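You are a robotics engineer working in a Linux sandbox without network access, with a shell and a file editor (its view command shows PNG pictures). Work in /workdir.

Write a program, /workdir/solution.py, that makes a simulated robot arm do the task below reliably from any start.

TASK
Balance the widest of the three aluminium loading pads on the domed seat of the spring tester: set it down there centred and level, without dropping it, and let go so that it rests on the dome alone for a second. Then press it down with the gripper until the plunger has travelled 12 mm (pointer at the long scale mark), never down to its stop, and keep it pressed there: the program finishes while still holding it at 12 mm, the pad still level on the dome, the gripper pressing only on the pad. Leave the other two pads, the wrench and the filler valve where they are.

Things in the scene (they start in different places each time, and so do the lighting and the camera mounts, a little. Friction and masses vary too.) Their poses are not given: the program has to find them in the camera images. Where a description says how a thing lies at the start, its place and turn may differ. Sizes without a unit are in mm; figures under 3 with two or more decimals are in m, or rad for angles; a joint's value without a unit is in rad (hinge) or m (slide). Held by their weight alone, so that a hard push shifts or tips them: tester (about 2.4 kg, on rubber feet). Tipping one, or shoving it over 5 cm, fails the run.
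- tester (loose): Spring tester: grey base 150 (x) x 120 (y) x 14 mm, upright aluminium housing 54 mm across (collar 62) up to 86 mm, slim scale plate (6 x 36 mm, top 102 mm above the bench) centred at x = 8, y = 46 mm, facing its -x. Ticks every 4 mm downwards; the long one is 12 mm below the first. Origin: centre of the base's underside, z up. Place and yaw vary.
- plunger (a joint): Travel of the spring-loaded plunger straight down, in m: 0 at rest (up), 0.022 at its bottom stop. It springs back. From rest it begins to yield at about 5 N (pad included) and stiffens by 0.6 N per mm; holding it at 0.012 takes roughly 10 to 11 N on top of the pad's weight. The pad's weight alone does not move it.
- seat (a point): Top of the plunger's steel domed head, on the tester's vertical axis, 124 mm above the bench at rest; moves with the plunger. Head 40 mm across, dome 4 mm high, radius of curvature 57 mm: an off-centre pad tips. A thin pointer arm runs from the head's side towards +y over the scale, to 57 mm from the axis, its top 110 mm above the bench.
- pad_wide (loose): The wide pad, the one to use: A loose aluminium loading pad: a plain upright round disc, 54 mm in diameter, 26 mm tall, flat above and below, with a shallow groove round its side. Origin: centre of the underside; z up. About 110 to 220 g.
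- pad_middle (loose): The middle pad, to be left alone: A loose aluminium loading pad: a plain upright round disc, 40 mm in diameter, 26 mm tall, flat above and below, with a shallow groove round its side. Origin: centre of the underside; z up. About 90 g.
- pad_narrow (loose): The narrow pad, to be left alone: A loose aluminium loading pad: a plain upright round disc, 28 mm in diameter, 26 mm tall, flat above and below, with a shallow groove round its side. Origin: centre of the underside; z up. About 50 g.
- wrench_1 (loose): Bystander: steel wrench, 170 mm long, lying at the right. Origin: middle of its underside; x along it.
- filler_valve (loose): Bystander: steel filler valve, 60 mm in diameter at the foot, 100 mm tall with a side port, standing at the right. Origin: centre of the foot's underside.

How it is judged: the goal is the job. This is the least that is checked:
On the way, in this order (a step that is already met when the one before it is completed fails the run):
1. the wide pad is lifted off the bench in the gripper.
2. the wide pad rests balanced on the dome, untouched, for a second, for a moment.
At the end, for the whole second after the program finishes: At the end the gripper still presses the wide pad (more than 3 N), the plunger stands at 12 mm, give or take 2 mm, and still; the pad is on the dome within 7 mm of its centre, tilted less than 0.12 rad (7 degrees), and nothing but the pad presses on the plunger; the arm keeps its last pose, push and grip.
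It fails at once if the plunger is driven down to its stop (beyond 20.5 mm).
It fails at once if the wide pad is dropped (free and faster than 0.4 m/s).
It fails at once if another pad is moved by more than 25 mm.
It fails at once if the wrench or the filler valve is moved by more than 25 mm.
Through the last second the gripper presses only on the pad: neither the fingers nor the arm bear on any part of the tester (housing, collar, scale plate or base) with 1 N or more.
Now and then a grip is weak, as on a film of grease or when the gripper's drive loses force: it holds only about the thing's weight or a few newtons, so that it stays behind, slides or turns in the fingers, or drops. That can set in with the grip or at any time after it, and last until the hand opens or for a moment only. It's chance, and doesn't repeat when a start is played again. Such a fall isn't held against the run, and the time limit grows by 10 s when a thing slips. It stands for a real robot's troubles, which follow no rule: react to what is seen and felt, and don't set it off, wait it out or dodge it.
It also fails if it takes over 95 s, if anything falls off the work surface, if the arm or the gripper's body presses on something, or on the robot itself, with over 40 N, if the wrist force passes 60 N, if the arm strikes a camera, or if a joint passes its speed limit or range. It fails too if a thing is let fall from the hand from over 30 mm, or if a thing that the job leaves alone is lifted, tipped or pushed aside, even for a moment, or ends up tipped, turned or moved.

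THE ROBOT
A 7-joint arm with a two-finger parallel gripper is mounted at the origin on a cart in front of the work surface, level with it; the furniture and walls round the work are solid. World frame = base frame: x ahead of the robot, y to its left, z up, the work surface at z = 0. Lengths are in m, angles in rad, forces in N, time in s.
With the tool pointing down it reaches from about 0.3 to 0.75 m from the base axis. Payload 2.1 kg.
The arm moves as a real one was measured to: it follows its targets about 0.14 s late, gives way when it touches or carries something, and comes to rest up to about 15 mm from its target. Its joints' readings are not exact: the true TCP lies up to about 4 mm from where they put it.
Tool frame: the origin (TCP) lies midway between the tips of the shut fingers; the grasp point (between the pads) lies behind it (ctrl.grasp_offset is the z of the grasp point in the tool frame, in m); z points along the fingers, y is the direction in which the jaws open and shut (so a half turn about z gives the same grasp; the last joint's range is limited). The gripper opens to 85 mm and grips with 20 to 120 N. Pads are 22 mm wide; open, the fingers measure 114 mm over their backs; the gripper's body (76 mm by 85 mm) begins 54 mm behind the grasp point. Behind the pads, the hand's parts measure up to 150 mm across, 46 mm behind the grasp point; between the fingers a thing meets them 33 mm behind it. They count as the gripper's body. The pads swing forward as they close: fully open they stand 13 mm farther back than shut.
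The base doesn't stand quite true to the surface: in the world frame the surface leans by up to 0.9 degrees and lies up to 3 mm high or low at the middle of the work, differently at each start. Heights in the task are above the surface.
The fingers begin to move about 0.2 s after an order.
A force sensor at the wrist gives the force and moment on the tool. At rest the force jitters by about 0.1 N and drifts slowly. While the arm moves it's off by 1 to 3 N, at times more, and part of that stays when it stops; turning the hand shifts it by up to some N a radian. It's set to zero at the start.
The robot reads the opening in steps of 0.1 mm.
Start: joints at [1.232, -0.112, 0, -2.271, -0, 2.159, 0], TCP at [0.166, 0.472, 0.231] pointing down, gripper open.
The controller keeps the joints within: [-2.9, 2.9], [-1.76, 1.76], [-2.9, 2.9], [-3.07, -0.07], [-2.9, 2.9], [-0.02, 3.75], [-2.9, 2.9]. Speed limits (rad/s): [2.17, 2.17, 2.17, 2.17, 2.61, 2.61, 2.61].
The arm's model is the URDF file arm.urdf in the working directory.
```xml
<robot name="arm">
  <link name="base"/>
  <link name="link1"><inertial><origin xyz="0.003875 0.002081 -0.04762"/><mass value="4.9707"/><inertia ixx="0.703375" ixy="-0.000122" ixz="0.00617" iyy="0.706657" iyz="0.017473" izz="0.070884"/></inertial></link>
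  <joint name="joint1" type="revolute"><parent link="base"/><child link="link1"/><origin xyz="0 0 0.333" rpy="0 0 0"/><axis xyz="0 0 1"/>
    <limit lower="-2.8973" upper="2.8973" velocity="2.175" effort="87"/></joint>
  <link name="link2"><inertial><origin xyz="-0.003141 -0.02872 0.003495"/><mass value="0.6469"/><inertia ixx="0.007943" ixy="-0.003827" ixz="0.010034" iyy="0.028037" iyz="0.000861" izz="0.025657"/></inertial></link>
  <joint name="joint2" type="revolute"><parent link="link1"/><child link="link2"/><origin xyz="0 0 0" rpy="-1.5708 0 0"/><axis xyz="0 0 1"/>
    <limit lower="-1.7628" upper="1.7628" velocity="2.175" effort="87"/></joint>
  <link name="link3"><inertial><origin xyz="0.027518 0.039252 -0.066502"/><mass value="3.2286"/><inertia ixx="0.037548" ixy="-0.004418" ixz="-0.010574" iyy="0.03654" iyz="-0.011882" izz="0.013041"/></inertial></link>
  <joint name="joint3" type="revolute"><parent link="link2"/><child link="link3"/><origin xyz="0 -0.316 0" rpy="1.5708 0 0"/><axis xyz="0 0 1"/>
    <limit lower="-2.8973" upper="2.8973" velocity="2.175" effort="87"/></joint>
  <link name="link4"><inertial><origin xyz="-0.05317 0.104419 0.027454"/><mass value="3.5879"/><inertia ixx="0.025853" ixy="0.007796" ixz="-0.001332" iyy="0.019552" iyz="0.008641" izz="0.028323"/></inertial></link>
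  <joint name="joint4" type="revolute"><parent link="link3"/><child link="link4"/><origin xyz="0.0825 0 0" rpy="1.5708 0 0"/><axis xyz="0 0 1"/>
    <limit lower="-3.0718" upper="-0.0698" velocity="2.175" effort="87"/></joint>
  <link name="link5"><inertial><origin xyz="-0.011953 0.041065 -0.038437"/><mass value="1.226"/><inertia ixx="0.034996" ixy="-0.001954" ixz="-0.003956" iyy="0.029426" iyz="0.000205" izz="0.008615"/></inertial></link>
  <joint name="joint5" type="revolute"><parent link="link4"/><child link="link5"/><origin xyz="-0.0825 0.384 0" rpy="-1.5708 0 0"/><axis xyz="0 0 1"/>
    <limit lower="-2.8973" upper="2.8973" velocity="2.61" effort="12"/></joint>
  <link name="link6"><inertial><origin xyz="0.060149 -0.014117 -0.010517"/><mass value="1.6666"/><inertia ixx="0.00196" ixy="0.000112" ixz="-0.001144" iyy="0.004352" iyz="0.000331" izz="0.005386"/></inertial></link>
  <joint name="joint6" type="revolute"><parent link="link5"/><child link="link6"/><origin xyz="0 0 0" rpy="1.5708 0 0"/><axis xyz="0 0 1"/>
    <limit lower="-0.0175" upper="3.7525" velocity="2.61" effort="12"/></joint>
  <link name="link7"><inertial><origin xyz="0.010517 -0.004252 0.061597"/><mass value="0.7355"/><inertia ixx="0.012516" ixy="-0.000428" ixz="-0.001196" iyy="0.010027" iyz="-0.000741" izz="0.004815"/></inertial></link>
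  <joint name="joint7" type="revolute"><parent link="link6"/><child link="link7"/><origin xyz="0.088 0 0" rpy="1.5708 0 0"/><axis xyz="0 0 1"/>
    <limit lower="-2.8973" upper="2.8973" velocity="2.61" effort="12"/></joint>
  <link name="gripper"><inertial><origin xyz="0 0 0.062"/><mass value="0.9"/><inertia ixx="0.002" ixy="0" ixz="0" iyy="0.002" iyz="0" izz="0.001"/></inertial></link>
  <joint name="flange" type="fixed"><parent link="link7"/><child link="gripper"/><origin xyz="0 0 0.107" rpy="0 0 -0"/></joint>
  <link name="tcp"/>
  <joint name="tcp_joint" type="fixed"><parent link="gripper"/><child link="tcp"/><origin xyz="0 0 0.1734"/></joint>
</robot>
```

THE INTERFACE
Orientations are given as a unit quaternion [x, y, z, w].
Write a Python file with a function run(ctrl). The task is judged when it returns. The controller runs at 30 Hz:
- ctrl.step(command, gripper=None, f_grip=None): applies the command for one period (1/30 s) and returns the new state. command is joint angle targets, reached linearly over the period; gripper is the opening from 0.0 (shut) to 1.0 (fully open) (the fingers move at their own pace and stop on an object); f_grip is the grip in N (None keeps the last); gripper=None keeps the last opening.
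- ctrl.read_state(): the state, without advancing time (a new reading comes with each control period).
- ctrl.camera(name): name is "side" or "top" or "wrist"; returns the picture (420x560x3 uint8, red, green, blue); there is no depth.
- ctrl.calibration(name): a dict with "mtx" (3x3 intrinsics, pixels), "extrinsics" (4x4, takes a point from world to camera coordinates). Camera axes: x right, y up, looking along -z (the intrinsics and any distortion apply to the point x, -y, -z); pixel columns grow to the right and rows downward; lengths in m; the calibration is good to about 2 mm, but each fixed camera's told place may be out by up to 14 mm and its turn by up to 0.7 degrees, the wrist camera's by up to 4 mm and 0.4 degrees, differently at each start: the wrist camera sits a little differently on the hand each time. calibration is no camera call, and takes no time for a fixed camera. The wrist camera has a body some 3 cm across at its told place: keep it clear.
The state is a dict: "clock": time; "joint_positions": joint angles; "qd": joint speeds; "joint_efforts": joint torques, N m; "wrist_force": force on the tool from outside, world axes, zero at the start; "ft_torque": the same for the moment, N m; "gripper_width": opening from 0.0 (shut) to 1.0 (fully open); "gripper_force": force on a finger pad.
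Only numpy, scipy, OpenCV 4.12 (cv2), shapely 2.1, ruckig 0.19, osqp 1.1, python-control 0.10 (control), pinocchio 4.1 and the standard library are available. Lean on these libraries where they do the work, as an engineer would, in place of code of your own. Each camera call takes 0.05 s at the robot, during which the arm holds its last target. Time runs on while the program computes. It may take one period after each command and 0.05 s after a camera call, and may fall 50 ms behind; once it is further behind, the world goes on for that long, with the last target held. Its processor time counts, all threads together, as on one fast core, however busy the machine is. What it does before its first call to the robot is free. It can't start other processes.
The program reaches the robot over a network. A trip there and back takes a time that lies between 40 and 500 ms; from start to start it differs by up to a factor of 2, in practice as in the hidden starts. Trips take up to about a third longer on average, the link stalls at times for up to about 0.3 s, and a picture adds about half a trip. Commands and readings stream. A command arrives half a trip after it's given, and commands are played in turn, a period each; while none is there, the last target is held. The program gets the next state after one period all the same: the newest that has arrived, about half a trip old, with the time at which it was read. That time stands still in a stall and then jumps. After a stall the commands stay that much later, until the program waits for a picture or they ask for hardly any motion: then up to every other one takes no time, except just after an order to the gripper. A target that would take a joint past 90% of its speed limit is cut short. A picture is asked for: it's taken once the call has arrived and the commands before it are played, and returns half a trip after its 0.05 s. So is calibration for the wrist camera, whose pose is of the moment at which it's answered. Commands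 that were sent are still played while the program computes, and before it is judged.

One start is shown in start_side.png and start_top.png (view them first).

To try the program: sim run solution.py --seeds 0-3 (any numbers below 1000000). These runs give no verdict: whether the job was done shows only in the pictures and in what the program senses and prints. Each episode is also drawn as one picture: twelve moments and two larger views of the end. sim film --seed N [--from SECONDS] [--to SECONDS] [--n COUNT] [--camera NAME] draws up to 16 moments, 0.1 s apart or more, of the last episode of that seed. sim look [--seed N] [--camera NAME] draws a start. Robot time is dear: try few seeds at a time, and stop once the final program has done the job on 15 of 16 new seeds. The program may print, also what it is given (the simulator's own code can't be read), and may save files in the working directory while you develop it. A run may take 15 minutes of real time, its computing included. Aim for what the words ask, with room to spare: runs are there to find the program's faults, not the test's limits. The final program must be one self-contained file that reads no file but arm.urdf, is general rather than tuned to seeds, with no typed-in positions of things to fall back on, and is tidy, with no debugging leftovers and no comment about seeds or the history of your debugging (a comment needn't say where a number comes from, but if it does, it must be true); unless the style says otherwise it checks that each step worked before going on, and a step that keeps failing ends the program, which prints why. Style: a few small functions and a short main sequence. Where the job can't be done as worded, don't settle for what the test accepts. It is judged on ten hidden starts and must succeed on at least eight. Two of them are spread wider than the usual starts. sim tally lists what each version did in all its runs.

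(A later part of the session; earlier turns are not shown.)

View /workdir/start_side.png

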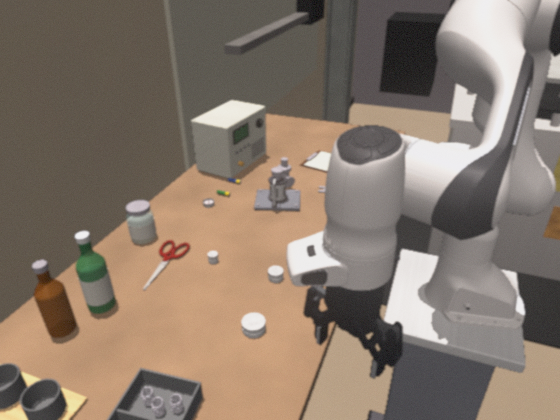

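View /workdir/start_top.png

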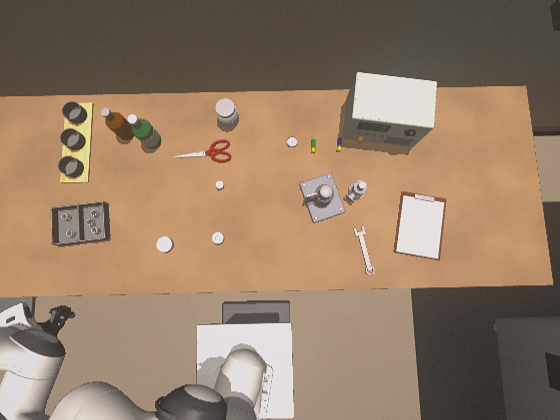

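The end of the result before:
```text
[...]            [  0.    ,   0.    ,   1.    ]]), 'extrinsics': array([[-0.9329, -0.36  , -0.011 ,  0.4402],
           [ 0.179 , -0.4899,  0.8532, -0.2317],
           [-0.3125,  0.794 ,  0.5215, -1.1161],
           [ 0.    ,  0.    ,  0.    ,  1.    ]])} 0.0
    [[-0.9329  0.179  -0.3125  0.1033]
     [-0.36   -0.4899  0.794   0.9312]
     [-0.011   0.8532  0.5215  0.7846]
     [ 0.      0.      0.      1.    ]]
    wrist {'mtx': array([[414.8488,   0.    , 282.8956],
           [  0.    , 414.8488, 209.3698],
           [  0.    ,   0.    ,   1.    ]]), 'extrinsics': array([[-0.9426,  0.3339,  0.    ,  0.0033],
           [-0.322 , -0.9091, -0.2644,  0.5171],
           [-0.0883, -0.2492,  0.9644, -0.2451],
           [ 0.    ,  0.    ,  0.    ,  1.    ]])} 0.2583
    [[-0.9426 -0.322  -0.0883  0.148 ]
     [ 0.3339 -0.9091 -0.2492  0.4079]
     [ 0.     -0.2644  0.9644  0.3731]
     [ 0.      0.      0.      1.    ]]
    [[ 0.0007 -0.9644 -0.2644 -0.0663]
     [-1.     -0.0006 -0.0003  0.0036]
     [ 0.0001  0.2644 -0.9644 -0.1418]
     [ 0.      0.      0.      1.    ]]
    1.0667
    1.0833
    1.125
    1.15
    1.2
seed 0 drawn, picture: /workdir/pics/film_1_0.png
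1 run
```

```bash
cd /workdir; cat > lib0.py <<'E'
import numpy as np, pinocchio as pin, pickle, cv2
from scipy.spatial.transform import Rotation as Rot
np.set_printoptions(precision=4,suppress=True,linewidth=150)
m=pin.buildModelFromUrdf('arm.urdf');d=m.createData();F=m.getFrameId('tcp')
def fk(q):
    pin.framesForwardKinematics(m,d,np.array(q));return d.oMf[F].homogeneous.copy()
def pose(p,yaw,tilt=0):
    T=np.eye(4);T[:3,:3]=Rot.from_euler('ZXY',[yaw,np.pi,tilt]).as_matrix();T[:3,3]=p;return T
def ik(T,q):
    q=q.copy()
    for _ in range(50):
        C=fk(q);e=np.r_[T[:3,3]-C[:3,3],pin.log3(T[:3,:3]@C[:3,:3].T)]
        J=pin.computeFrameJacobian(m,d,q,F,pin.LOCAL_WORLD_ALIGNED)
        J=np.vstack([J,np.eye(7)[2]]);e=np.r_[e,-q[2]]
        q+=np.clip(np.linalg.solve(J.T@J+1e-6*np.eye(7),J.T@e),-.3,.3)
        if np.abs(e).max()<1e-6:break
    return q
def unproj(c,uv,z):
    W=np.linalg.inv(c['extrinsics']);r=np.linalg.solve(c['mtx'],[uv[0],uv[1],1])*[1,-1,-1];r=W[:3,:3]@r
    return W[:3,3]+r*(z-W[2,3])/r[2]
E
cat lib0.py > p1.py; cat >> p1.py <<'E'
def run(ctrl):
    L=[];P=[]
    c=ctrl.calibration('top');seat=unproj(c,(315,208),.124);pad=unproj(c,(228,176),.026);print(seat,pad)
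    q=ctrl.read_state()['joint_positions'].copy();S={'q':q,'b':np.zeros(7)}
    def step(**k):
        s=ctrl.step(S['q']+S['b'],**k);L.append((S['q'].copy(),S['b'].copy(),s));return s
    def go(T,t):
        a=S['q'];b=ik(T,a);n=int(t*30)
        for i in range(1,n+1):
            u=i/n;S['q']=a+(b-a)*u**3*(10-15*u+6*u*u);step()
    def wait(t):
        for i in range(int(t*30)):s=step()
        return s
    def rep(n,s):
        A=fk(S['q']);B=fk(s['joint_positions']);print(n,round(s['clock'],2),(B-A)[:3,3]*1e3,(s['joint_positions']-S['q'])*1e3,s['wrist_force'])
    def snap():
        im=ctrl.camera('wrist');c=ctrl.calibration('wrist');s=wait(.1);P.append((im,c,s))
    def integ(t,k):
        for i in range(int(t*30)):
            s=step();S['b']=S['b']+k/30*(S['q']-s['joint_positions'])
        return s
    go(pose([pad[0],pad[1],.25],0),2.5);rep('a',wait(1));snap()
    go(pose([pad[0],pad[1],.08],0),1.5);rep('b',wait(1));snap();rep('i',integ(3,1.));snap()
    go(pose([pad[0],pad[1],.25],0),1.5)
    go(pose([seat[0],seat[1],.25],0),2);rep('c',wait(1));snap()
    go(pose([seat[0],seat[1],.17],0),1);rep('d',wait(1));snap();rep('i',integ(3,1.));snap()
    go(pose([seat[0],seat[1],.17],1.3),1.5);rep('e',wait(1));snap()
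    go(pose([seat[0],seat[1],.17],-1.6),2.5);rep('e',wait(1));snap()
    step(gripper=0.);wait(1.5);snap()
    pickle.dump((L,P),open('d/p1.pkl','wb'))
E
sim run p1.py --seeds 0; python3 -c "
import pickle,cv2,numpy as np
L,P=pickle.load(open('d/p1.pkl','rb'))
I=[p[0][...,::-1] for p in P]
cv2.imwrite('m.png',np.vstack([np.hstack(I[i:i+3]) for i in (0,3,6)]))"
```

View /workdir/m.png

```text
seed 0: ran (40.58 s)
  peaks (forces smoothed over 0.04 s; joint_speed as a share of its limit): {'wrist_N': 1.15, 'joint_speed': 0.82}
  printed:
    [ 0.526 -0.225  0.124] [0.657  0.0725 0.026 ]
    a 3.25 [-3.0645 -0.8163 -3.2645] [ 17.4426 -12.9817 -18.4175 -29.0232   0.0106  21.5255 -16.5953] [ 0.9799 -0.7346 -0.1041]
    b 7.18 [ 1.0471 -1.1693 -2.186 ] [ 17.4468  11.1704 -18.4104  14.3947   0.0015 -11.3219 -15.5233] [ 0.3458 -0.3682 -0.0445]
    i 11.62 [ 2.0357  0.4648 -2.6865] [-3.4683  9.5499  3.6349  8.0603  0.0063  2.2526  2.8945] [ 0.402  -0.7817  0.2204]
    c 17.57 [-1.5704  3.7539 -2.9211] [-0.6091 -1.1674  5.5338 -7.7694  0.0149  0.1472 31.1257] [ 0.6557 -0.7998 -0.4233]
    d 21.02 [-6.9596  6.1035  1.1728] [ -0.5991 -24.6857   5.5283 -30.2663   0.0066   4.1503  31.1331] [ 0.6738 -0.4584  0.0168]
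    i 25.46 [ 2.2266 -1.0235 -0.8383] [-4.8457  3.8502  4.5734  1.3418  0.0042  8.7842 -4.8548] [ 0.3067 -0.4488 -0.2075]
    e 29.38 [ 2.4056 -2.8718 -0.9875] [-4.8371  6.2315  1.827   4.1245  0.0091  8.7941 -1.8884] [-0.2588 -0.0164 -0.0954]
    e 34.33 [ 2.1608 -3.4581 -0.9765] [ -4.8406   6.2213   0.763    4.136    0.0102   8.7967 -34.2376] [-0.0716 -1.6632 -0.0309]
seed 0 drawn, picture: /workdir/pics/film_2_0.png
1 run
```

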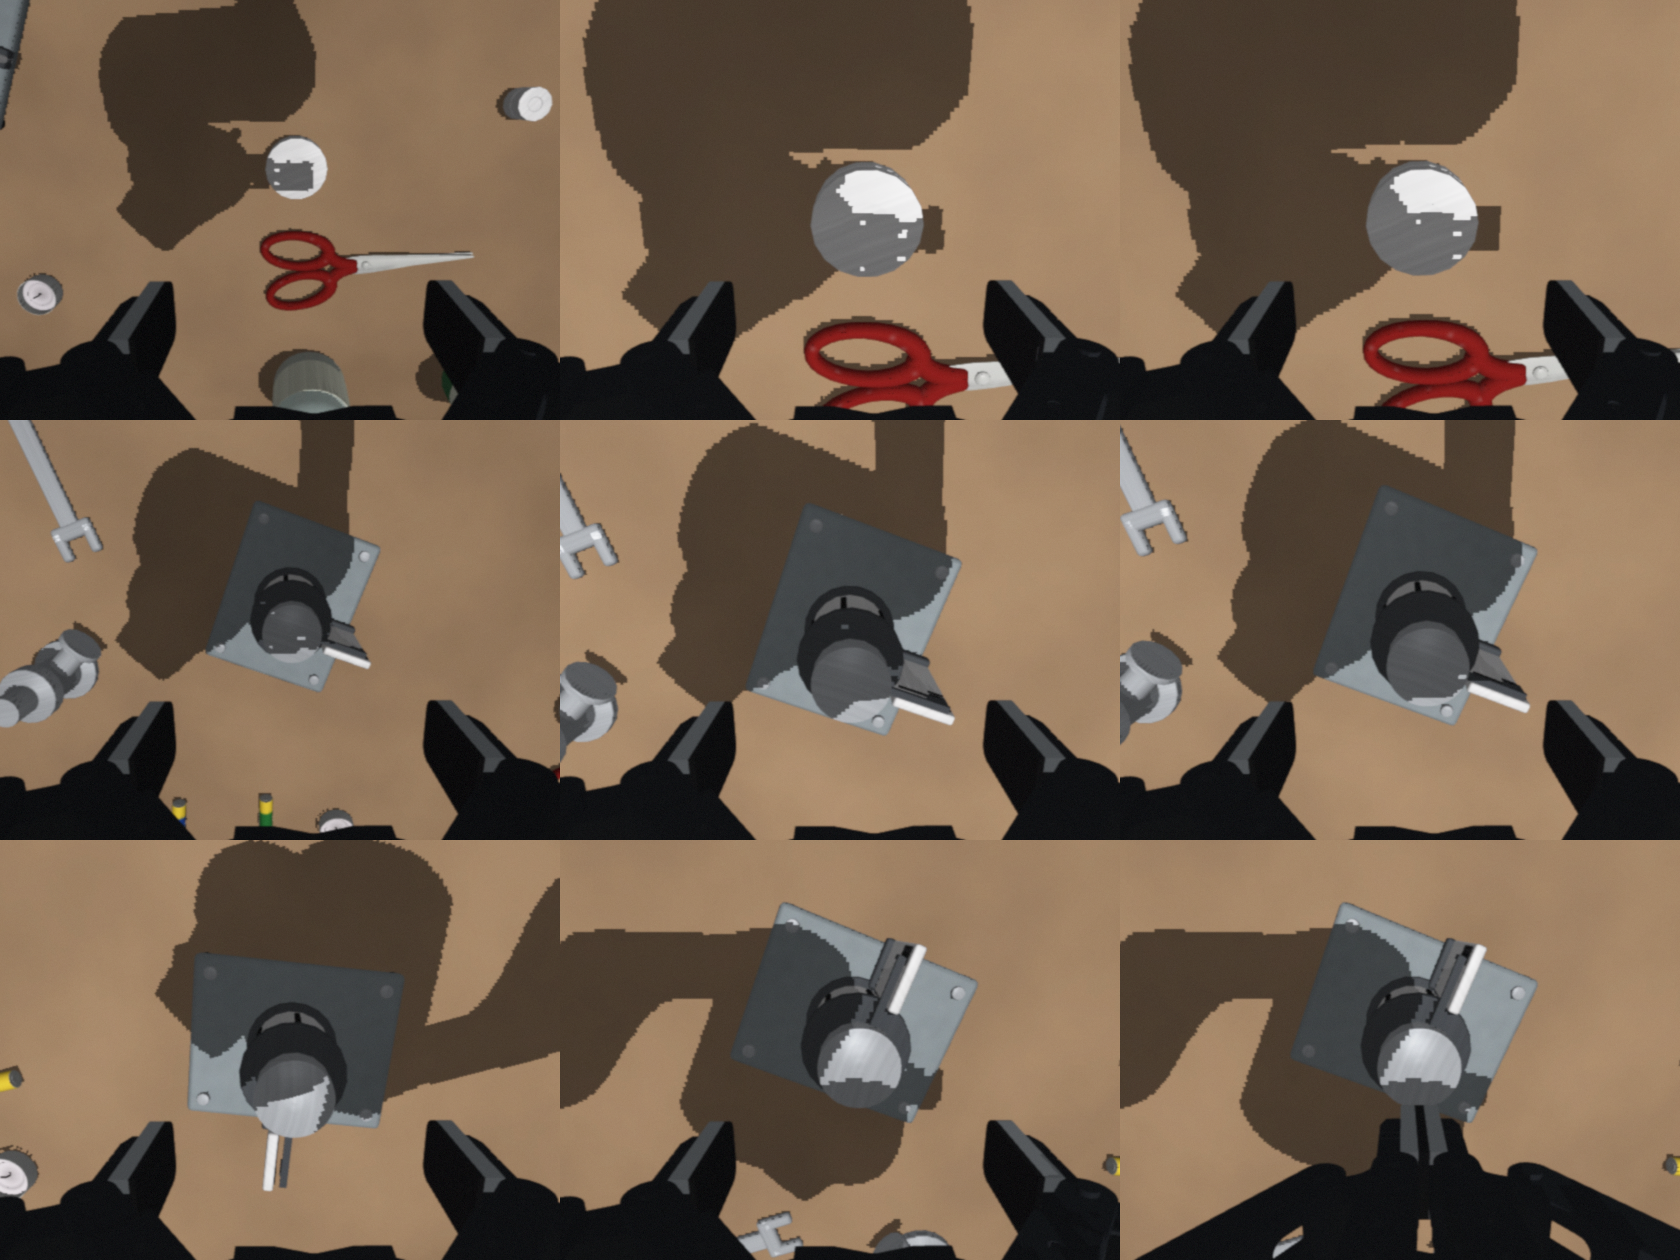

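```bash
cd /workdir; python3 -c "
from lib0 import *
L,P=pickle.load(open('d/p1.pkl','rb'))
for im,c,s in P:
    X=np.linalg.inv(fk(s['joint_positions']))@np.linalg.inv(c['extrinsics']);print(round(s['clock'],2),X[:3,3]*1e3,Rot.from_matrix(X[:3,:3]).as_rotvec(),fk(s['joint_positions'])[:3,3])
for i in list(range(0,290,4)):
    q,b,s=L[i];print(i,round(s['clock'],2),np.round((s['joint_positions']-q)*1e3,1),np.round(b*1e3,1),np.round(s['wrist_force'],1))
for q,b,s in L[-50::3]: print(round(s['clock'],2),s['gripper_width'],s['gripper_force'])
I=[cv2.resize(P[i][0][100:340,180:420,::-1],None,fx=3,fy=3,interpolation=cv2.INTER_CUBIC) for i in (2,3,4,5,6,8)]
I=[(255*(i/255.)**.6).astype('uint8') for i in I]
cv2.imwrite('m.png',np.vstack([np.hstack(I[i:i+3]) for i in (0,3)]))
"; python3 -c "import matplotlib; print(matplotlib.__version__)"
```

View /workdir/m.png

```text
4.67 [ -66.2545    3.5853 -141.7993] [ 2.079  -2.0777 -0.2796] [0.654  0.0717 0.2467]
8.61 [ -66.2574    3.5906 -141.7922] [ 2.079  -2.0777 -0.2796] [0.6581 0.0714 0.0778]
13.06 [ -66.2553    3.5799 -141.7975] [ 2.079  -2.0777 -0.2796] [0.6573 0.0728 0.0793]
19.02 [ -66.2525    3.5893 -141.7988] [ 2.079  -2.0777 -0.2796] [ 0.5245 -0.2212  0.2471]
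22.47 [ -66.2548    3.5903 -141.7958] [ 2.0791 -2.0777 -0.2796] [ 0.5191 -0.2189  0.1712]
26.88 [ -66.2503    3.5848 -141.7978] [ 2.079  -2.0777 -0.2796] [ 0.5288 -0.2271  0.169 ]
30.82 [ -66.2587    3.5841 -141.7957] [ 2.0791 -2.0777 -0.2796] [ 0.5285 -0.2279  0.169 ]
35.77 [ -66.252     3.5884 -141.7977] [ 2.0791 -2.0777 -0.2796] [ 0.5282 -0.2284  0.169 ]
38.76 [ -66.2481    3.5874 -141.801 ] [ 2.0791 -2.0777 -0.2796] [ 0.5282 -0.2284  0.169 ]
0 0.0 [ 0. -0. -0. -0.  0.  0. -0.] [0. 0. 0. 0. 0. 0. 0.] [0. 0. 0.]
4 0.0 [ 3.  -1.2 -0.  -1.8  0.   0.5 -0.3] [0. 0. 0. 0. 0. 0. 0.] [0. 0. 0.]
8 0.05 [16.1 -6.6 -0.  -9.5  0.   2.8 -1.6] [0. 0. 0. 0. 0. 0. 0.] [-0. -0.  0.]
12 0.17 [ 44.3 -18.3  -0.  -26.1  -0.    7.8  -4.3] [0. 0. 0. 0. 0. 0. 0.] [0.  0.1 0.1]
16 0.31 [ 90.3 -37.3  -0.1 -53.1   0.   15.8  -8.9] [0. 0. 0. 0. 0. 0. 0.] [-0.  -0.1 -0. ]
20 0.44 [154.5 -63.9  -0.9 -90.9  -0.   27.  -15.1] [0. 0. 0. 0. 0. 0. 0.] [-0.3 -0.1  0.2]
24 0.57 [ 235.5  -97.4   -4.1 -138.5    0.    41.1  -23.1] [0. 0. 0. 0. 0. 0. 0.] [-0.9  0.7 -0.8]
28 0.71 [ 323.  -136.7   -8.6 -194.5    0.    57.8  -32.4] [0. 0. 0. 0. 0. 0. 0.] [-2.1 -0.1  0.2]
32 0.85 [ 399.1 -176.8  -11.1 -250.6    0.    76.2  -42.7] [0. 0. 0. 0. 0. 0. 0.] [-0.9 -1.3  0.1]
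36 0.98 [ 463.  -209.6  -13.2 -296.5    0.    95.5  -53.6] [0. 0. 0. 0. 0. 0. 0.] [-1.9 -0.7 -1.4]
40 1.12 [ 513.4 -233.3  -14.9 -330.7    0.   109.6  -63.8] [0. 0. 0. 0. 0. 0. 0.] [-2.1  1.5 -0. ]
44 1.25 [ 541.2 -246.1  -16.3 -349.3    0.   116.6  -69.8] [0. 0. 0. 0. 0. 0. 0.] [-1.4  1.   0.1]
48 1.38 [ 544.  -247.3  -17.9 -352.2    0.   118.5  -73.5] [0. 0. 0. 0. 0. 0. 0.] [0.9 3.5 0.6]
52 1.51 [ 529.5 -240.6  -19.4 -344.4    0.   117.2  -75.3] [0. 0. 0. 0. 0. 0. 0.] [ 1.7  1.7 -0.9]
56 1.65 [ 479.4 -218.5  -20.5 -315.5   -0.   109.6  -73.5] [0. 0. 0. 0. 0. 0. 0.] [1.  2.1 2.5]
60 1.77 [ 424.6 -194.6  -21.2 -283.6    0.   100.8  -70.3] [0. 0. 0. 0. 0. 0. 0.] [ 0.1  2.6 -1.1]
64 1.92 [ 342.4 -159.3  -21.7 -235.7    0.    86.9  -64.2] [0. 0. 0. 0. 0. 0. 0.] [ 3.3 -0.3  1.1]
68 2.05 [ 260.4 -124.5  -21.9 -187.7    0.    72.6  -57.3] [0. 0. 0. 0. 0. 0. 0.] [ 4.1 -0.1  0.5]
72 2.18 [ 180.5  -90.5  -21.9 -140.4    0.    58.1  -49.8] [0. 0. 0. 0. 0. 0. 0.] [-0.5 -0.7 -1. ]
76 2.32 [112.8 -61.5 -21.9 -99.6   0.   45.4 -42.5] [0. 0. 0. 0. 0. 0. 0.] [0.5 0.7 2.6]
80 2.44 [ 66.2 -40.7 -21.9 -70.3   0.   36.1 -36.4] [0. 0. 0. 0. 0. 0. 0.] [ 1.1 -0.2 -1.4]
84 2.58 [ 34.8 -25.6 -21.9 -48.7   0.   29.  -30.6] [0. 0. 0. 0. 0. 0. 0.] [ 0.5 -1.8  0.3]
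88 2.72 [ 19.7 -16.6 -21.9 -35.7   0.   24.6 -25.4] [0. 0. 0. 0. 0. 0. 0.] [ 1.1 -0.3 -0.9]
92 2.85 [ 17.4 -13.4 -21.7 -30.6   0.   22.6 -21.1] [0. 0. 0. 0. 0. 0. 0.] [ 0.7 -1.2  0. ]
96 2.98 [ 17.4 -13.  -19.5 -29.4   0.   21.8 -17.9] [0. 0. 0. 0. 0. 0. 0.] [ 0.8 -0.8  0.2]
100 3.1 [ 17.4 -13.  -18.5 -29.1   0.   21.6 -16.8] [0. 0. 0. 0. 0. 0. 0.] [ 1.  -0.3 -0.1]
104 3.25 [ 17.4 -13.  -18.4 -29.    0.   21.5 -16.6] [0. 0. 0. 0. 0. 0. 0.] [ 1.  -0.7 -0.1]
108 4.72 [ 17.4 -13.  -18.4 -29.    0.   21.5 -16.6] [0. 0. 0. 0. 0. 0. 0.] [ 0.9 -0.5 -0.2]
112 4.84 [ 17.5 -15.2 -18.4 -27.2  -0.   17.4 -16.6] [0. 0. 0. 0. 0. 0. 0.] [ 0.9 -0.4 -0.1]
116 4.98 [ 17.4 -24.2 -18.4 -19.8   0.    1.1 -16.6] [0. 0. 0. 0. 0. 0. 0.] [ 0.9 -0.5 -0.3]
120 5.11 [ 17.4 -41.8 -18.4  -5.4   0.  -30.9 -16.6] [0. 0. 0. 0. 0. 0. 0.] [ 0.8 -0.8  0. ]
124 5.25 [ 17.4 -67.2 -18.4  15.4  -0.  -77.1 -16.6] [0. 0. 0. 0. 0. 0. 0.] [ 0.7 -0.9 -0.2]
128 5.38 [  17.4  -97.7  -18.4   40.4   -0.  -132.8  -16.6] [0. 0. 0. 0. 0. 0. 0.] [ 0.9 -0.5  0. ]
132 5.52 [  17.4 -127.6  -18.4   66.7    0.  -191.1  -16.6] [0. 0. 0. 0. 0. 0. 0.] [ 0.2 -1.3  0.9]
136 5.64 [  17.4 -148.5  -18.4   90.9    0.  -241.9  -16.6] [0. 0. 0. 0. 0. 0. 0.] [-0.5 -0.8  0.6]
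140 5.78 [  17.4 -148.9  -18.4  109.     0.  -260.2  -16.6] [0. 0. 0. 0. 0. 0. 0.] [ 1.1 -2.3  1.9]
144 5.92 [  17.4 -132.6  -18.4  109.6    0.  -243.9  -16.4] [0. 0. 0. 0. 0. 0. 0.] [ 1.6 -1.4  1.8]
148 6.05 [  17.4 -103.2  -18.4   94.1   -0.  -200.2  -16.3] [0. 0. 0. 0. 0. 0. 0.] [ 1.  -0.6  0.6]
152 6.18 [  17.4  -67.7  -18.4   71.1    0.  -143.6  -16.1] [0. 0. 0. 0. 0. 0. 0.] [ 0.2 -1.   1.3]
156 6.31 [ 17.4 -37.  -18.4  50.2   0.  -93.7 -15.9] [0. 0. 0. 0. 0. 0. 0.] [-0.8 -1.9 -0.7]
160 6.44 [ 17.4 -11.5 -18.4  32.3   0.  -51.8 -15.7] [0. 0. 0. 0. 0. 0. 0.] [-0.  -0.6 -1.5]
164 6.58 [ 17.4   5.1 -18.4  20.1  -0.  -24.  -15.6] [0. 0. 0. 0. 0. 0. 0.] [-0.1 -1.3 -0.8]
168 6.72 [ 17.4  11.  -18.4  15.1   0.  -13.6 -15.5] [0. 0. 0. 0. 0. 0. 0.] [ 0.8 -0.9 -0.2]
172 6.84 [ 17.4  11.2 -18.4  14.4   0.  -11.9 -15.5] [0. 0. 0. 0. 0. 0. 0.] [ 0.7 -0.5 -0.1]
176 6.98 [ 17.4  11.2 -18.4  14.4   0.  -11.4 -15.5] [0. 0. 0. 0. 0. 0. 0.] [ 0.5 -0.4  0. ]
180 7.11 [ 17.4  11.2 -18.4  14.4  -0.  -11.3 -15.5] [0. 0. 0. 0. 0. 0. 0.] [ 0.4 -0.4 -0.2]
184 8.59 [ 17.4  11.2 -18.4  14.4   0.  -11.3 -15.5] [0. 0. 0. 0. 0. 0. 0.] [ 0.6 -0.4 -0.1]
188 8.72 [ 17.4  11.2 -18.4  14.4   0.  -11.3 -15.5] [-1.2 -0.7  1.2 -1.  -0.   0.8  1. ] [ 0.7 -0.4 -0.1]
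192 8.86 [ 17.4  11.2 -18.4  14.4   0.  -11.3 -15.5] [-3.5 -2.2  3.7 -2.9 -0.   2.3  3.1] [ 0.6 -0.5 -0.2]
196 8.98 [ 17.4  11.2 -18.4  14.4   0.  -11.3 -15.5] [-5.8 -3.7  6.1 -4.8 -0.   3.8  5.2] [ 0.5 -0.5  0. ]
200 9.12 [ 17.4  11.2 -18.4  14.4   0.  -11.3 -15.5] [-8.1 -5.2  8.6 -6.7 -0.   5.3  7.2] [ 0.6 -0.3  0.1]
204 9.26 [ 17.4  11.2 -18.4  14.4   0.  -11.2 -15.3] [-10.5  -6.7  11.   -8.6  -0.    6.8   9.3] [ 0.5 -0.5 -0. ]
208 9.39 [ 17.4  11.2 -18.1  14.4   0.  -10.5 -13.8] [-12.8  -8.2  13.5 -10.6  -0.    8.2  11.3] [ 0.3 -0.4  0.1]
212 9.53 [ 17.4  11.2 -17.5  14.4   0.   -9.5 -11.6] [-15.1  -9.7  15.9 -12.5  -0.    9.6  13. ] [ 0.8 -0.6 -0.3]
216 9.65 [ 16.6  11.2 -16.2  14.4   0.   -8.5  -9.4] [-17.4 -11.2  18.1 -14.4  -0.   10.8  14.5] [ 0.8 -1.1  0.1]
220 9.79 [ 14.5  11.2 -13.9  14.4   0.   -7.4  -7.2] [-19.5 -12.7  20.2 -16.3  -0.   11.9  15.6] [ 0.4 -0.7 -0.1]
224 9.93 [ 12.   11.2 -11.4  14.4   0.   -6.3  -5.3] [-21.3 -14.1  21.9 -18.2  -0.   12.8  16.5] [ 0.8 -0.8 -0.1]
228 10.05 [ 9.7 11.2 -9.2 14.4  0.  -5.3 -3.5] [-22.8 -15.6  23.3 -20.2  -0.   13.6  17.1] [ 0.5 -0.8 -0.1]
232 10.18 [ 7.4 11.2 -6.8 14.3  0.  -4.3 -1.8] [-24.  -17.1  24.4 -22.1  -0.   14.3  17.4] [ 0.7 -0.6 -0.1]
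236 10.32 [ 5.  11.2 -4.4 13.9  0.  -3.  -0.2] [-24.8 -18.6  25.2 -24.   -0.   14.8  17.6] [ 0.7 -0.8  0.2]
240 10.44 [ 3.1 11.2 -2.6 13.4  0.  -2.   0.8] [-25.4 -20.1  25.7 -25.8  -0.   15.2  17.6] [ 0.6 -0.5  0.3]
244 10.59 [ 1.1 11.2 -0.6 12.7  0.  -0.8  1.7] [-25.7 -21.6  25.9 -27.5  -0.   15.4  17.4] [ 0.8 -0.7  0.2]
248 10.72 [-0.5 11.2  0.8 12.2  0.   0.   2.3] [-25.8 -23.1  25.9 -29.2  -0.   15.4  17.2] [ 0.6 -1.   0.1]
252 10.84 [-1.5 11.2  1.9 11.7  0.   0.7  2.7] [-25.7 -24.6  25.8 -30.8  -0.   15.4  16.8] [ 0.7 -0.8  0.1]
256 10.98 [-2.5 11.2  2.8 11.1  0.   1.3  2.9] [-25.4 -26.1  25.5 -32.3  -0.   15.3  16.5] [ 0.9 -0.7  0.1]
260 11.12 [-3.1 11.2  3.3 10.6  0.   1.8  2.9] [-25.  -27.5  25.1 -33.8  -0.   15.1  16.1] [ 0.6 -0.8 -0. ]
264 11.25 [-3.4 11.2  3.6 10.2  0.   2.1  2.9] [-24.6 -29.   24.6 -35.2  -0.   14.8  15.7] [ 0.6 -0.8  0. ]
268 11.38 [-3.5 11.1  3.6  9.9  0.   2.2  2.9] [-24.2 -30.5  24.1 -36.5  -0.   14.5  15.3] [ 0.5 -1.  -0.2]
272 11.51 [-3.5 10.6  3.6  9.1  0.   2.2  2.9] [-23.7 -32.   23.6 -37.8  -0.   14.2  14.9] [ 0.6 -0.7 -0.4]
276 13.0 [-3.5  1.4  3.6 -0.   0.   2.2  2.9] [-23.2 -33.3  23.2 -38.9  -0.   13.9  14.5] [ 0.8 -0.6 -0.2]
280 13.13 [-3.5  1.5  3.6 -0.2  0.   2.5  2.9] [-23.2 -33.3  23.2 -38.9  -0.   13.9  14.5] [ 0.7 -0.5  0.1]
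284 13.27 [-3.5  5.1  3.6 -3.1  0.   9.   2.9] [-23.2 -33.3  23.2 -38.9  -0.   13.9  14.5] [ 0.8 -0.5 -0.1]
288 13.39 [ -3.5  16.2   3.6 -12.2   0.   29.2   2.9] [-23.2 -33.3  23.2 -38.9  -0.   13.9  14.5] [ 1.  -0.6 -0.1]
35.77 1.0003747072599531 0.0
35.87 1.0003747072599531 0.0
35.98 1.0003747072599531 0.0
36.08 1.0003747072599531 0.0
36.17 1.0003747072599531 0.0
36.27 1.0003747072599531 0.0
36.38 1.0003747072599531 0.0
36.48 1.0003747072599531 0.0
36.57 0.8967447306791568 0.0
36.66 0.7475175644028101 0.0
36.77 0.5444028103044496 0.0
36.88 0.3620140515222482 0.0
36.98 0.1740983606557377 0.0
37.08 0.0082903981264637 0.0
37.17 0.0 0.0
37.27 0.0 0.0
38.72 0.0 0.0
3.11.2
```

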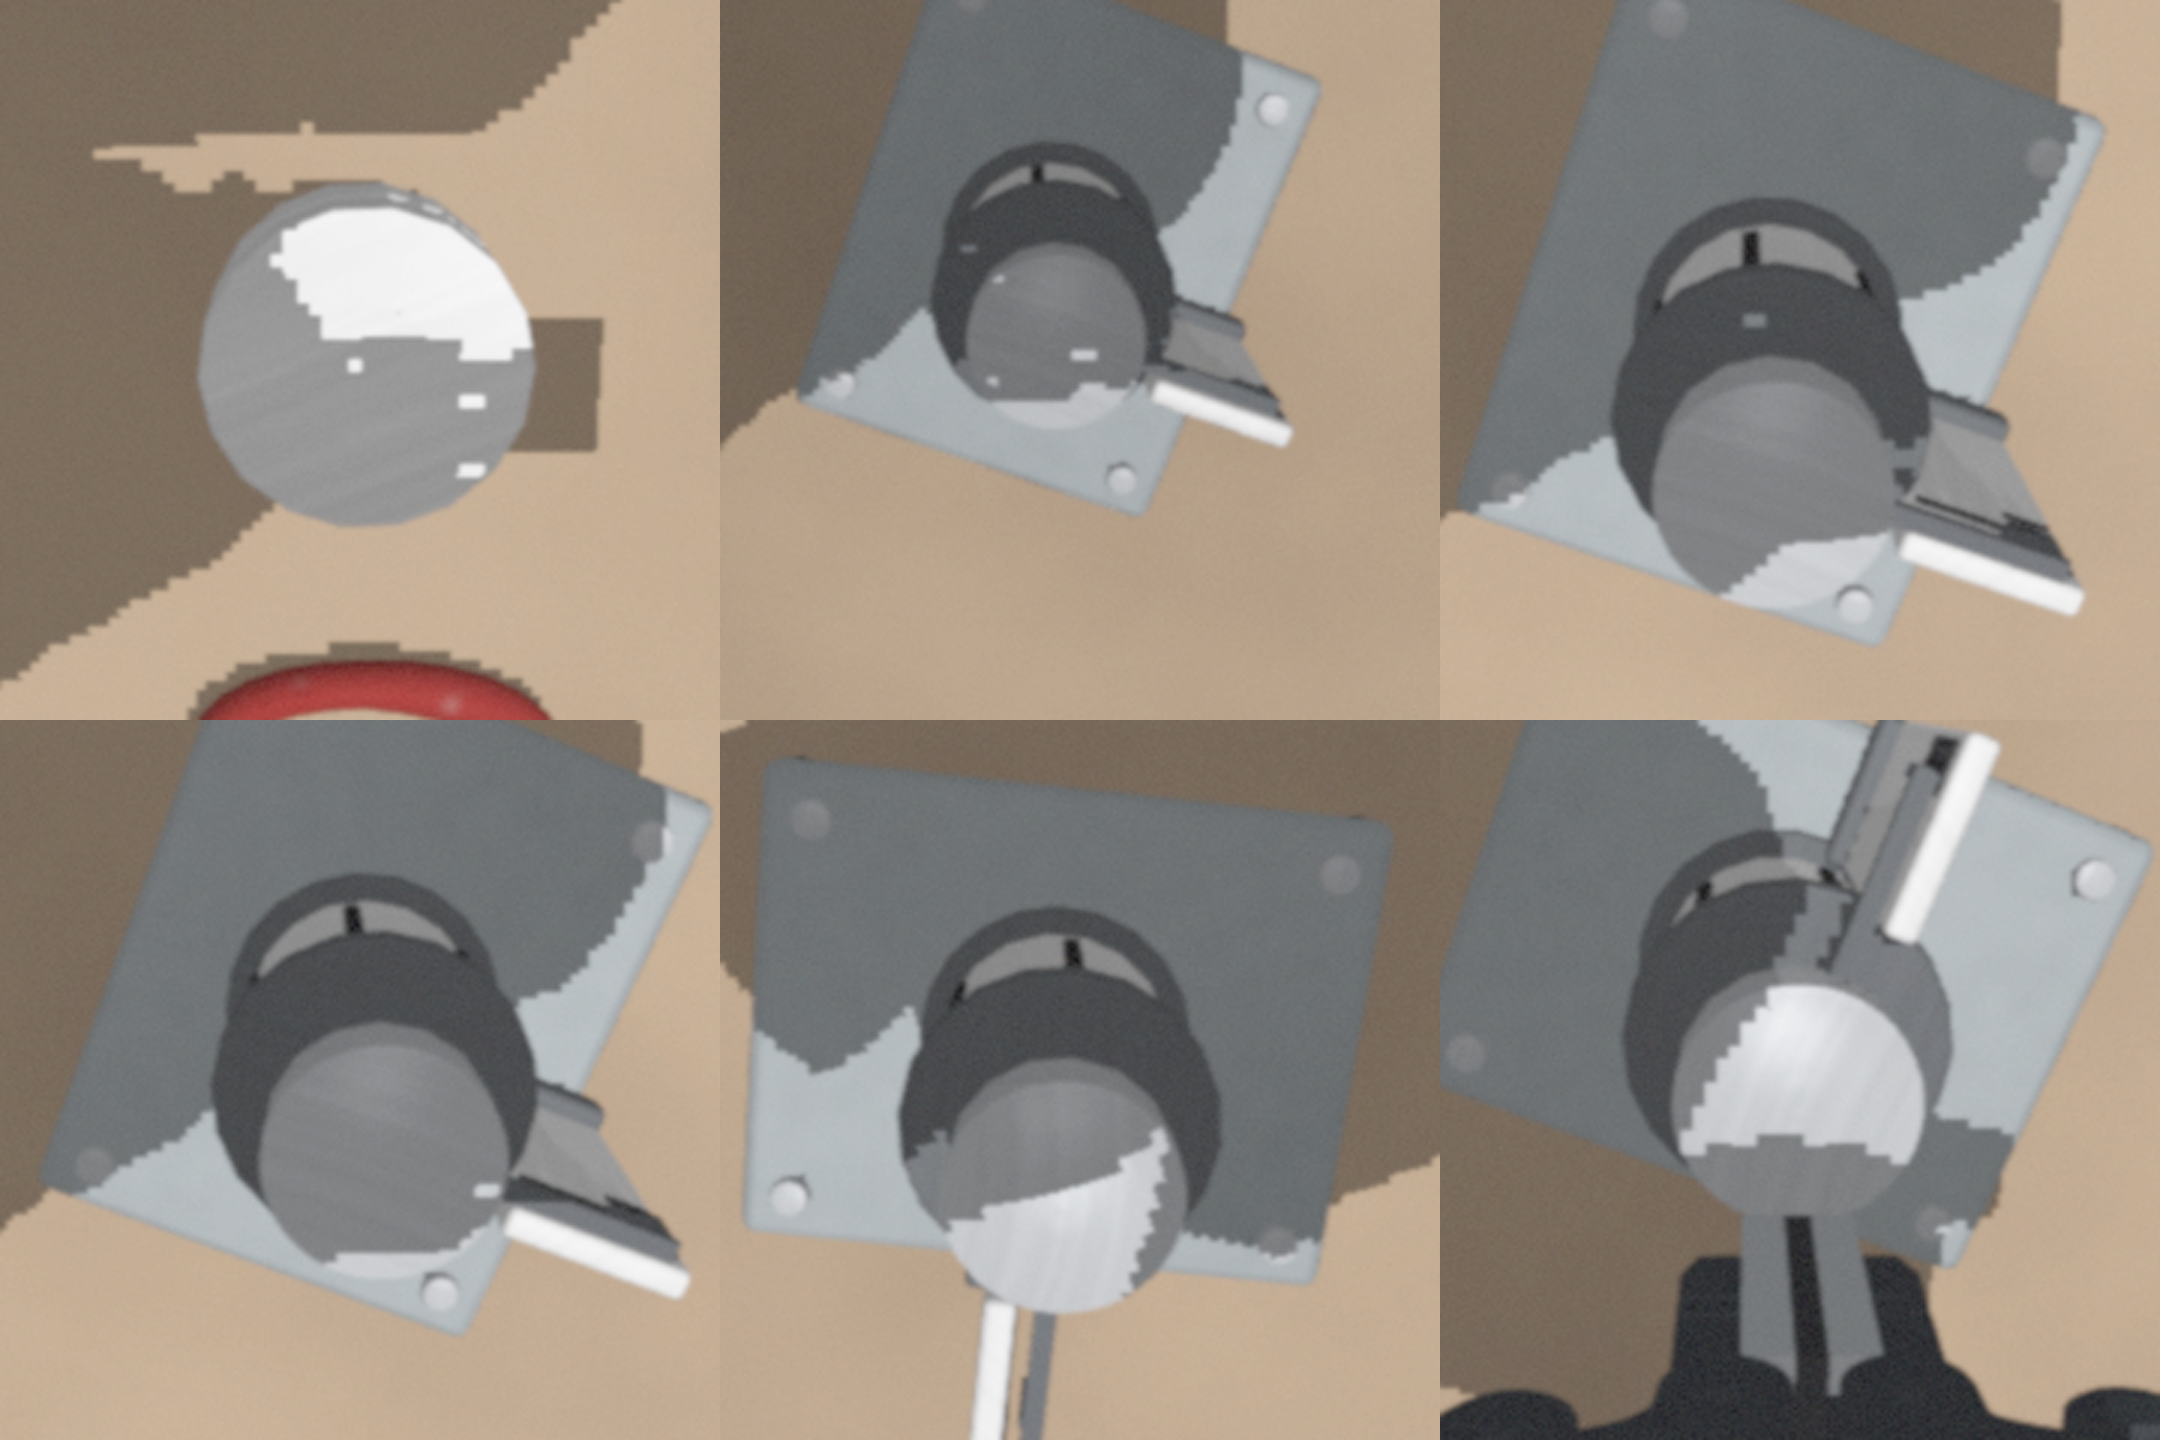

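```bash
cd /workdir; cat > a1.py <<'E'
from lib0 import *
import matplotlib; matplotlib.use('Agg'); import matplotlib.pyplot as plt
L,P=pickle.load(open('d/p1.pkl','rb'))
q=np.array([s['joint_positions'] for _,_,s in L]);c=np.array([a+b for a,b,_ in L]);qd=np.array([s['qd'] for _,_,s in L])
tau=np.array([s['joint_efforts']-pin.computeGeneralizedGravity(m,d,s['joint_positions']) for _,_,s in L])
D=14
cd=np.vstack([c[:1].repeat(D,0),c[:-D]])
f,ax=plt.subplots(7,1,figsize=(18,16))
for j in range(7):
    ax[j].plot((cd-q)[:,j]*50,label='err*50');ax[j].plot(tau[:,j],label='tau');ax[j].plot(qd[:,j]*10,label='qd*10');ax[j].set_ylim(-4,4);ax[j].grid()
ax[0].legend();plt.tight_layout();plt.savefig('m.png',dpi=90)
E
python3 a1.py
```

View /workdir/m.png

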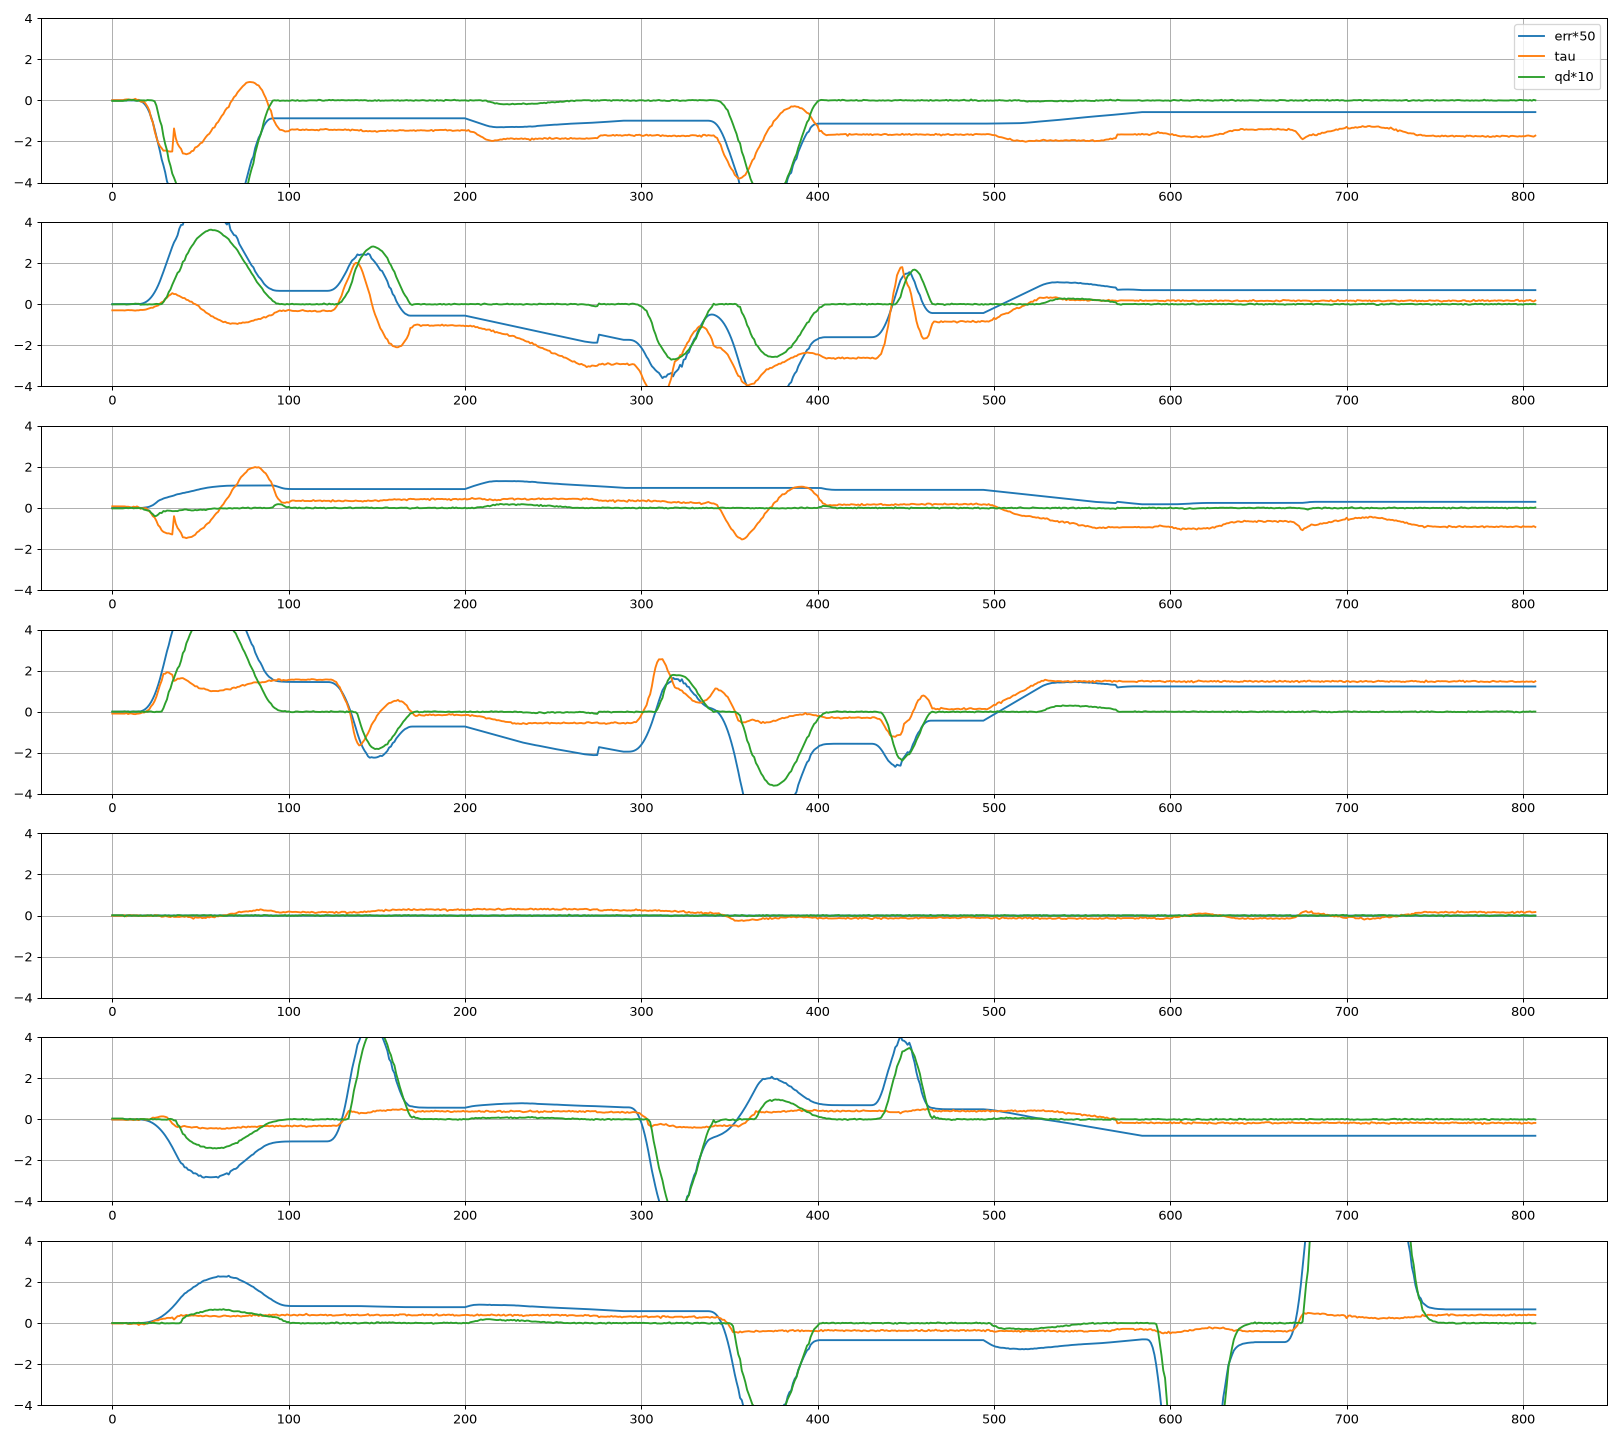

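```bash
cd /workdir; cat > a2.py <<'E'
from lib0 import *
from scipy.optimize import least_squares
L,P=pickle.load(open('d/p1.pkl','rb'))
q=np.array([s['joint_positions'] for _,_,s in L]);c=np.array([a+b for a,b,_ in L]);qd=np.array([s['qd'] for _,_,s in L])
tau=np.array([s['joint_efforts']-pin.computeGeneralizedGravity(m,d,s['joint_positions']) for _,_,s in L])
Y=np.array([pin.computeStaticRegressor(m,d,x).sum()*0+pin.computeJointTorqueRegressor(m,d,x,np.zeros(7),np.zeros(7))[:,60:64] for x in q])
D=15
cd=np.vstack([c[:1].repeat(D,0),c[:-D]])
ok=(np.abs(qd).max(1)<.05)&(np.abs(np.gradient(cd,axis=0)).max(1)<1e-3)
for fr in ['gripper','tcp']:
  J=np.array([pin.computeFrameJacobian(m,d,x,m.getFrameId(fr),pin.LOCAL_WORLD_ALIGNED) for x in q[ok]]);e=(cd-q)[ok]
  def r(p):
    kx=np.repeat(p[7:9],3)
    return (e*p[:7]+np.einsum('nij,ni->nj',J,kx*np.einsum('nij,nj->ni',J,e))+Y[ok]@p[9:13]-tau[ok]).ravel()
  s=least_squares(r,np.r_[[30]*7,400,15,0,0,0,0],loss='soft_l1',f_scale=.1);print(fr,s.x,s.fun.reshape(-1,7).std(0))
E
python3 a2.py
```

```text
gripper [ 52.0286  27.5708  38.7137  23.4989 -10.0732  25.4689   7.8251 439.5424  16.1195  -0.0046  -0.0003   0.0006   0.0048] [0.1041 0.1295 0.0773 0.0844 0.0293 0.0315 0.0317]
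tcp [   73.1657    49.5004    18.841     19.844  -2166.9139    38.8111     8.1984   327.3802    15.7252     0.0025     0.001      0.0007     1.4232] [0.1589 0.1282 0.1509 0.1423 0.0673 0.1371 0.0316]
```

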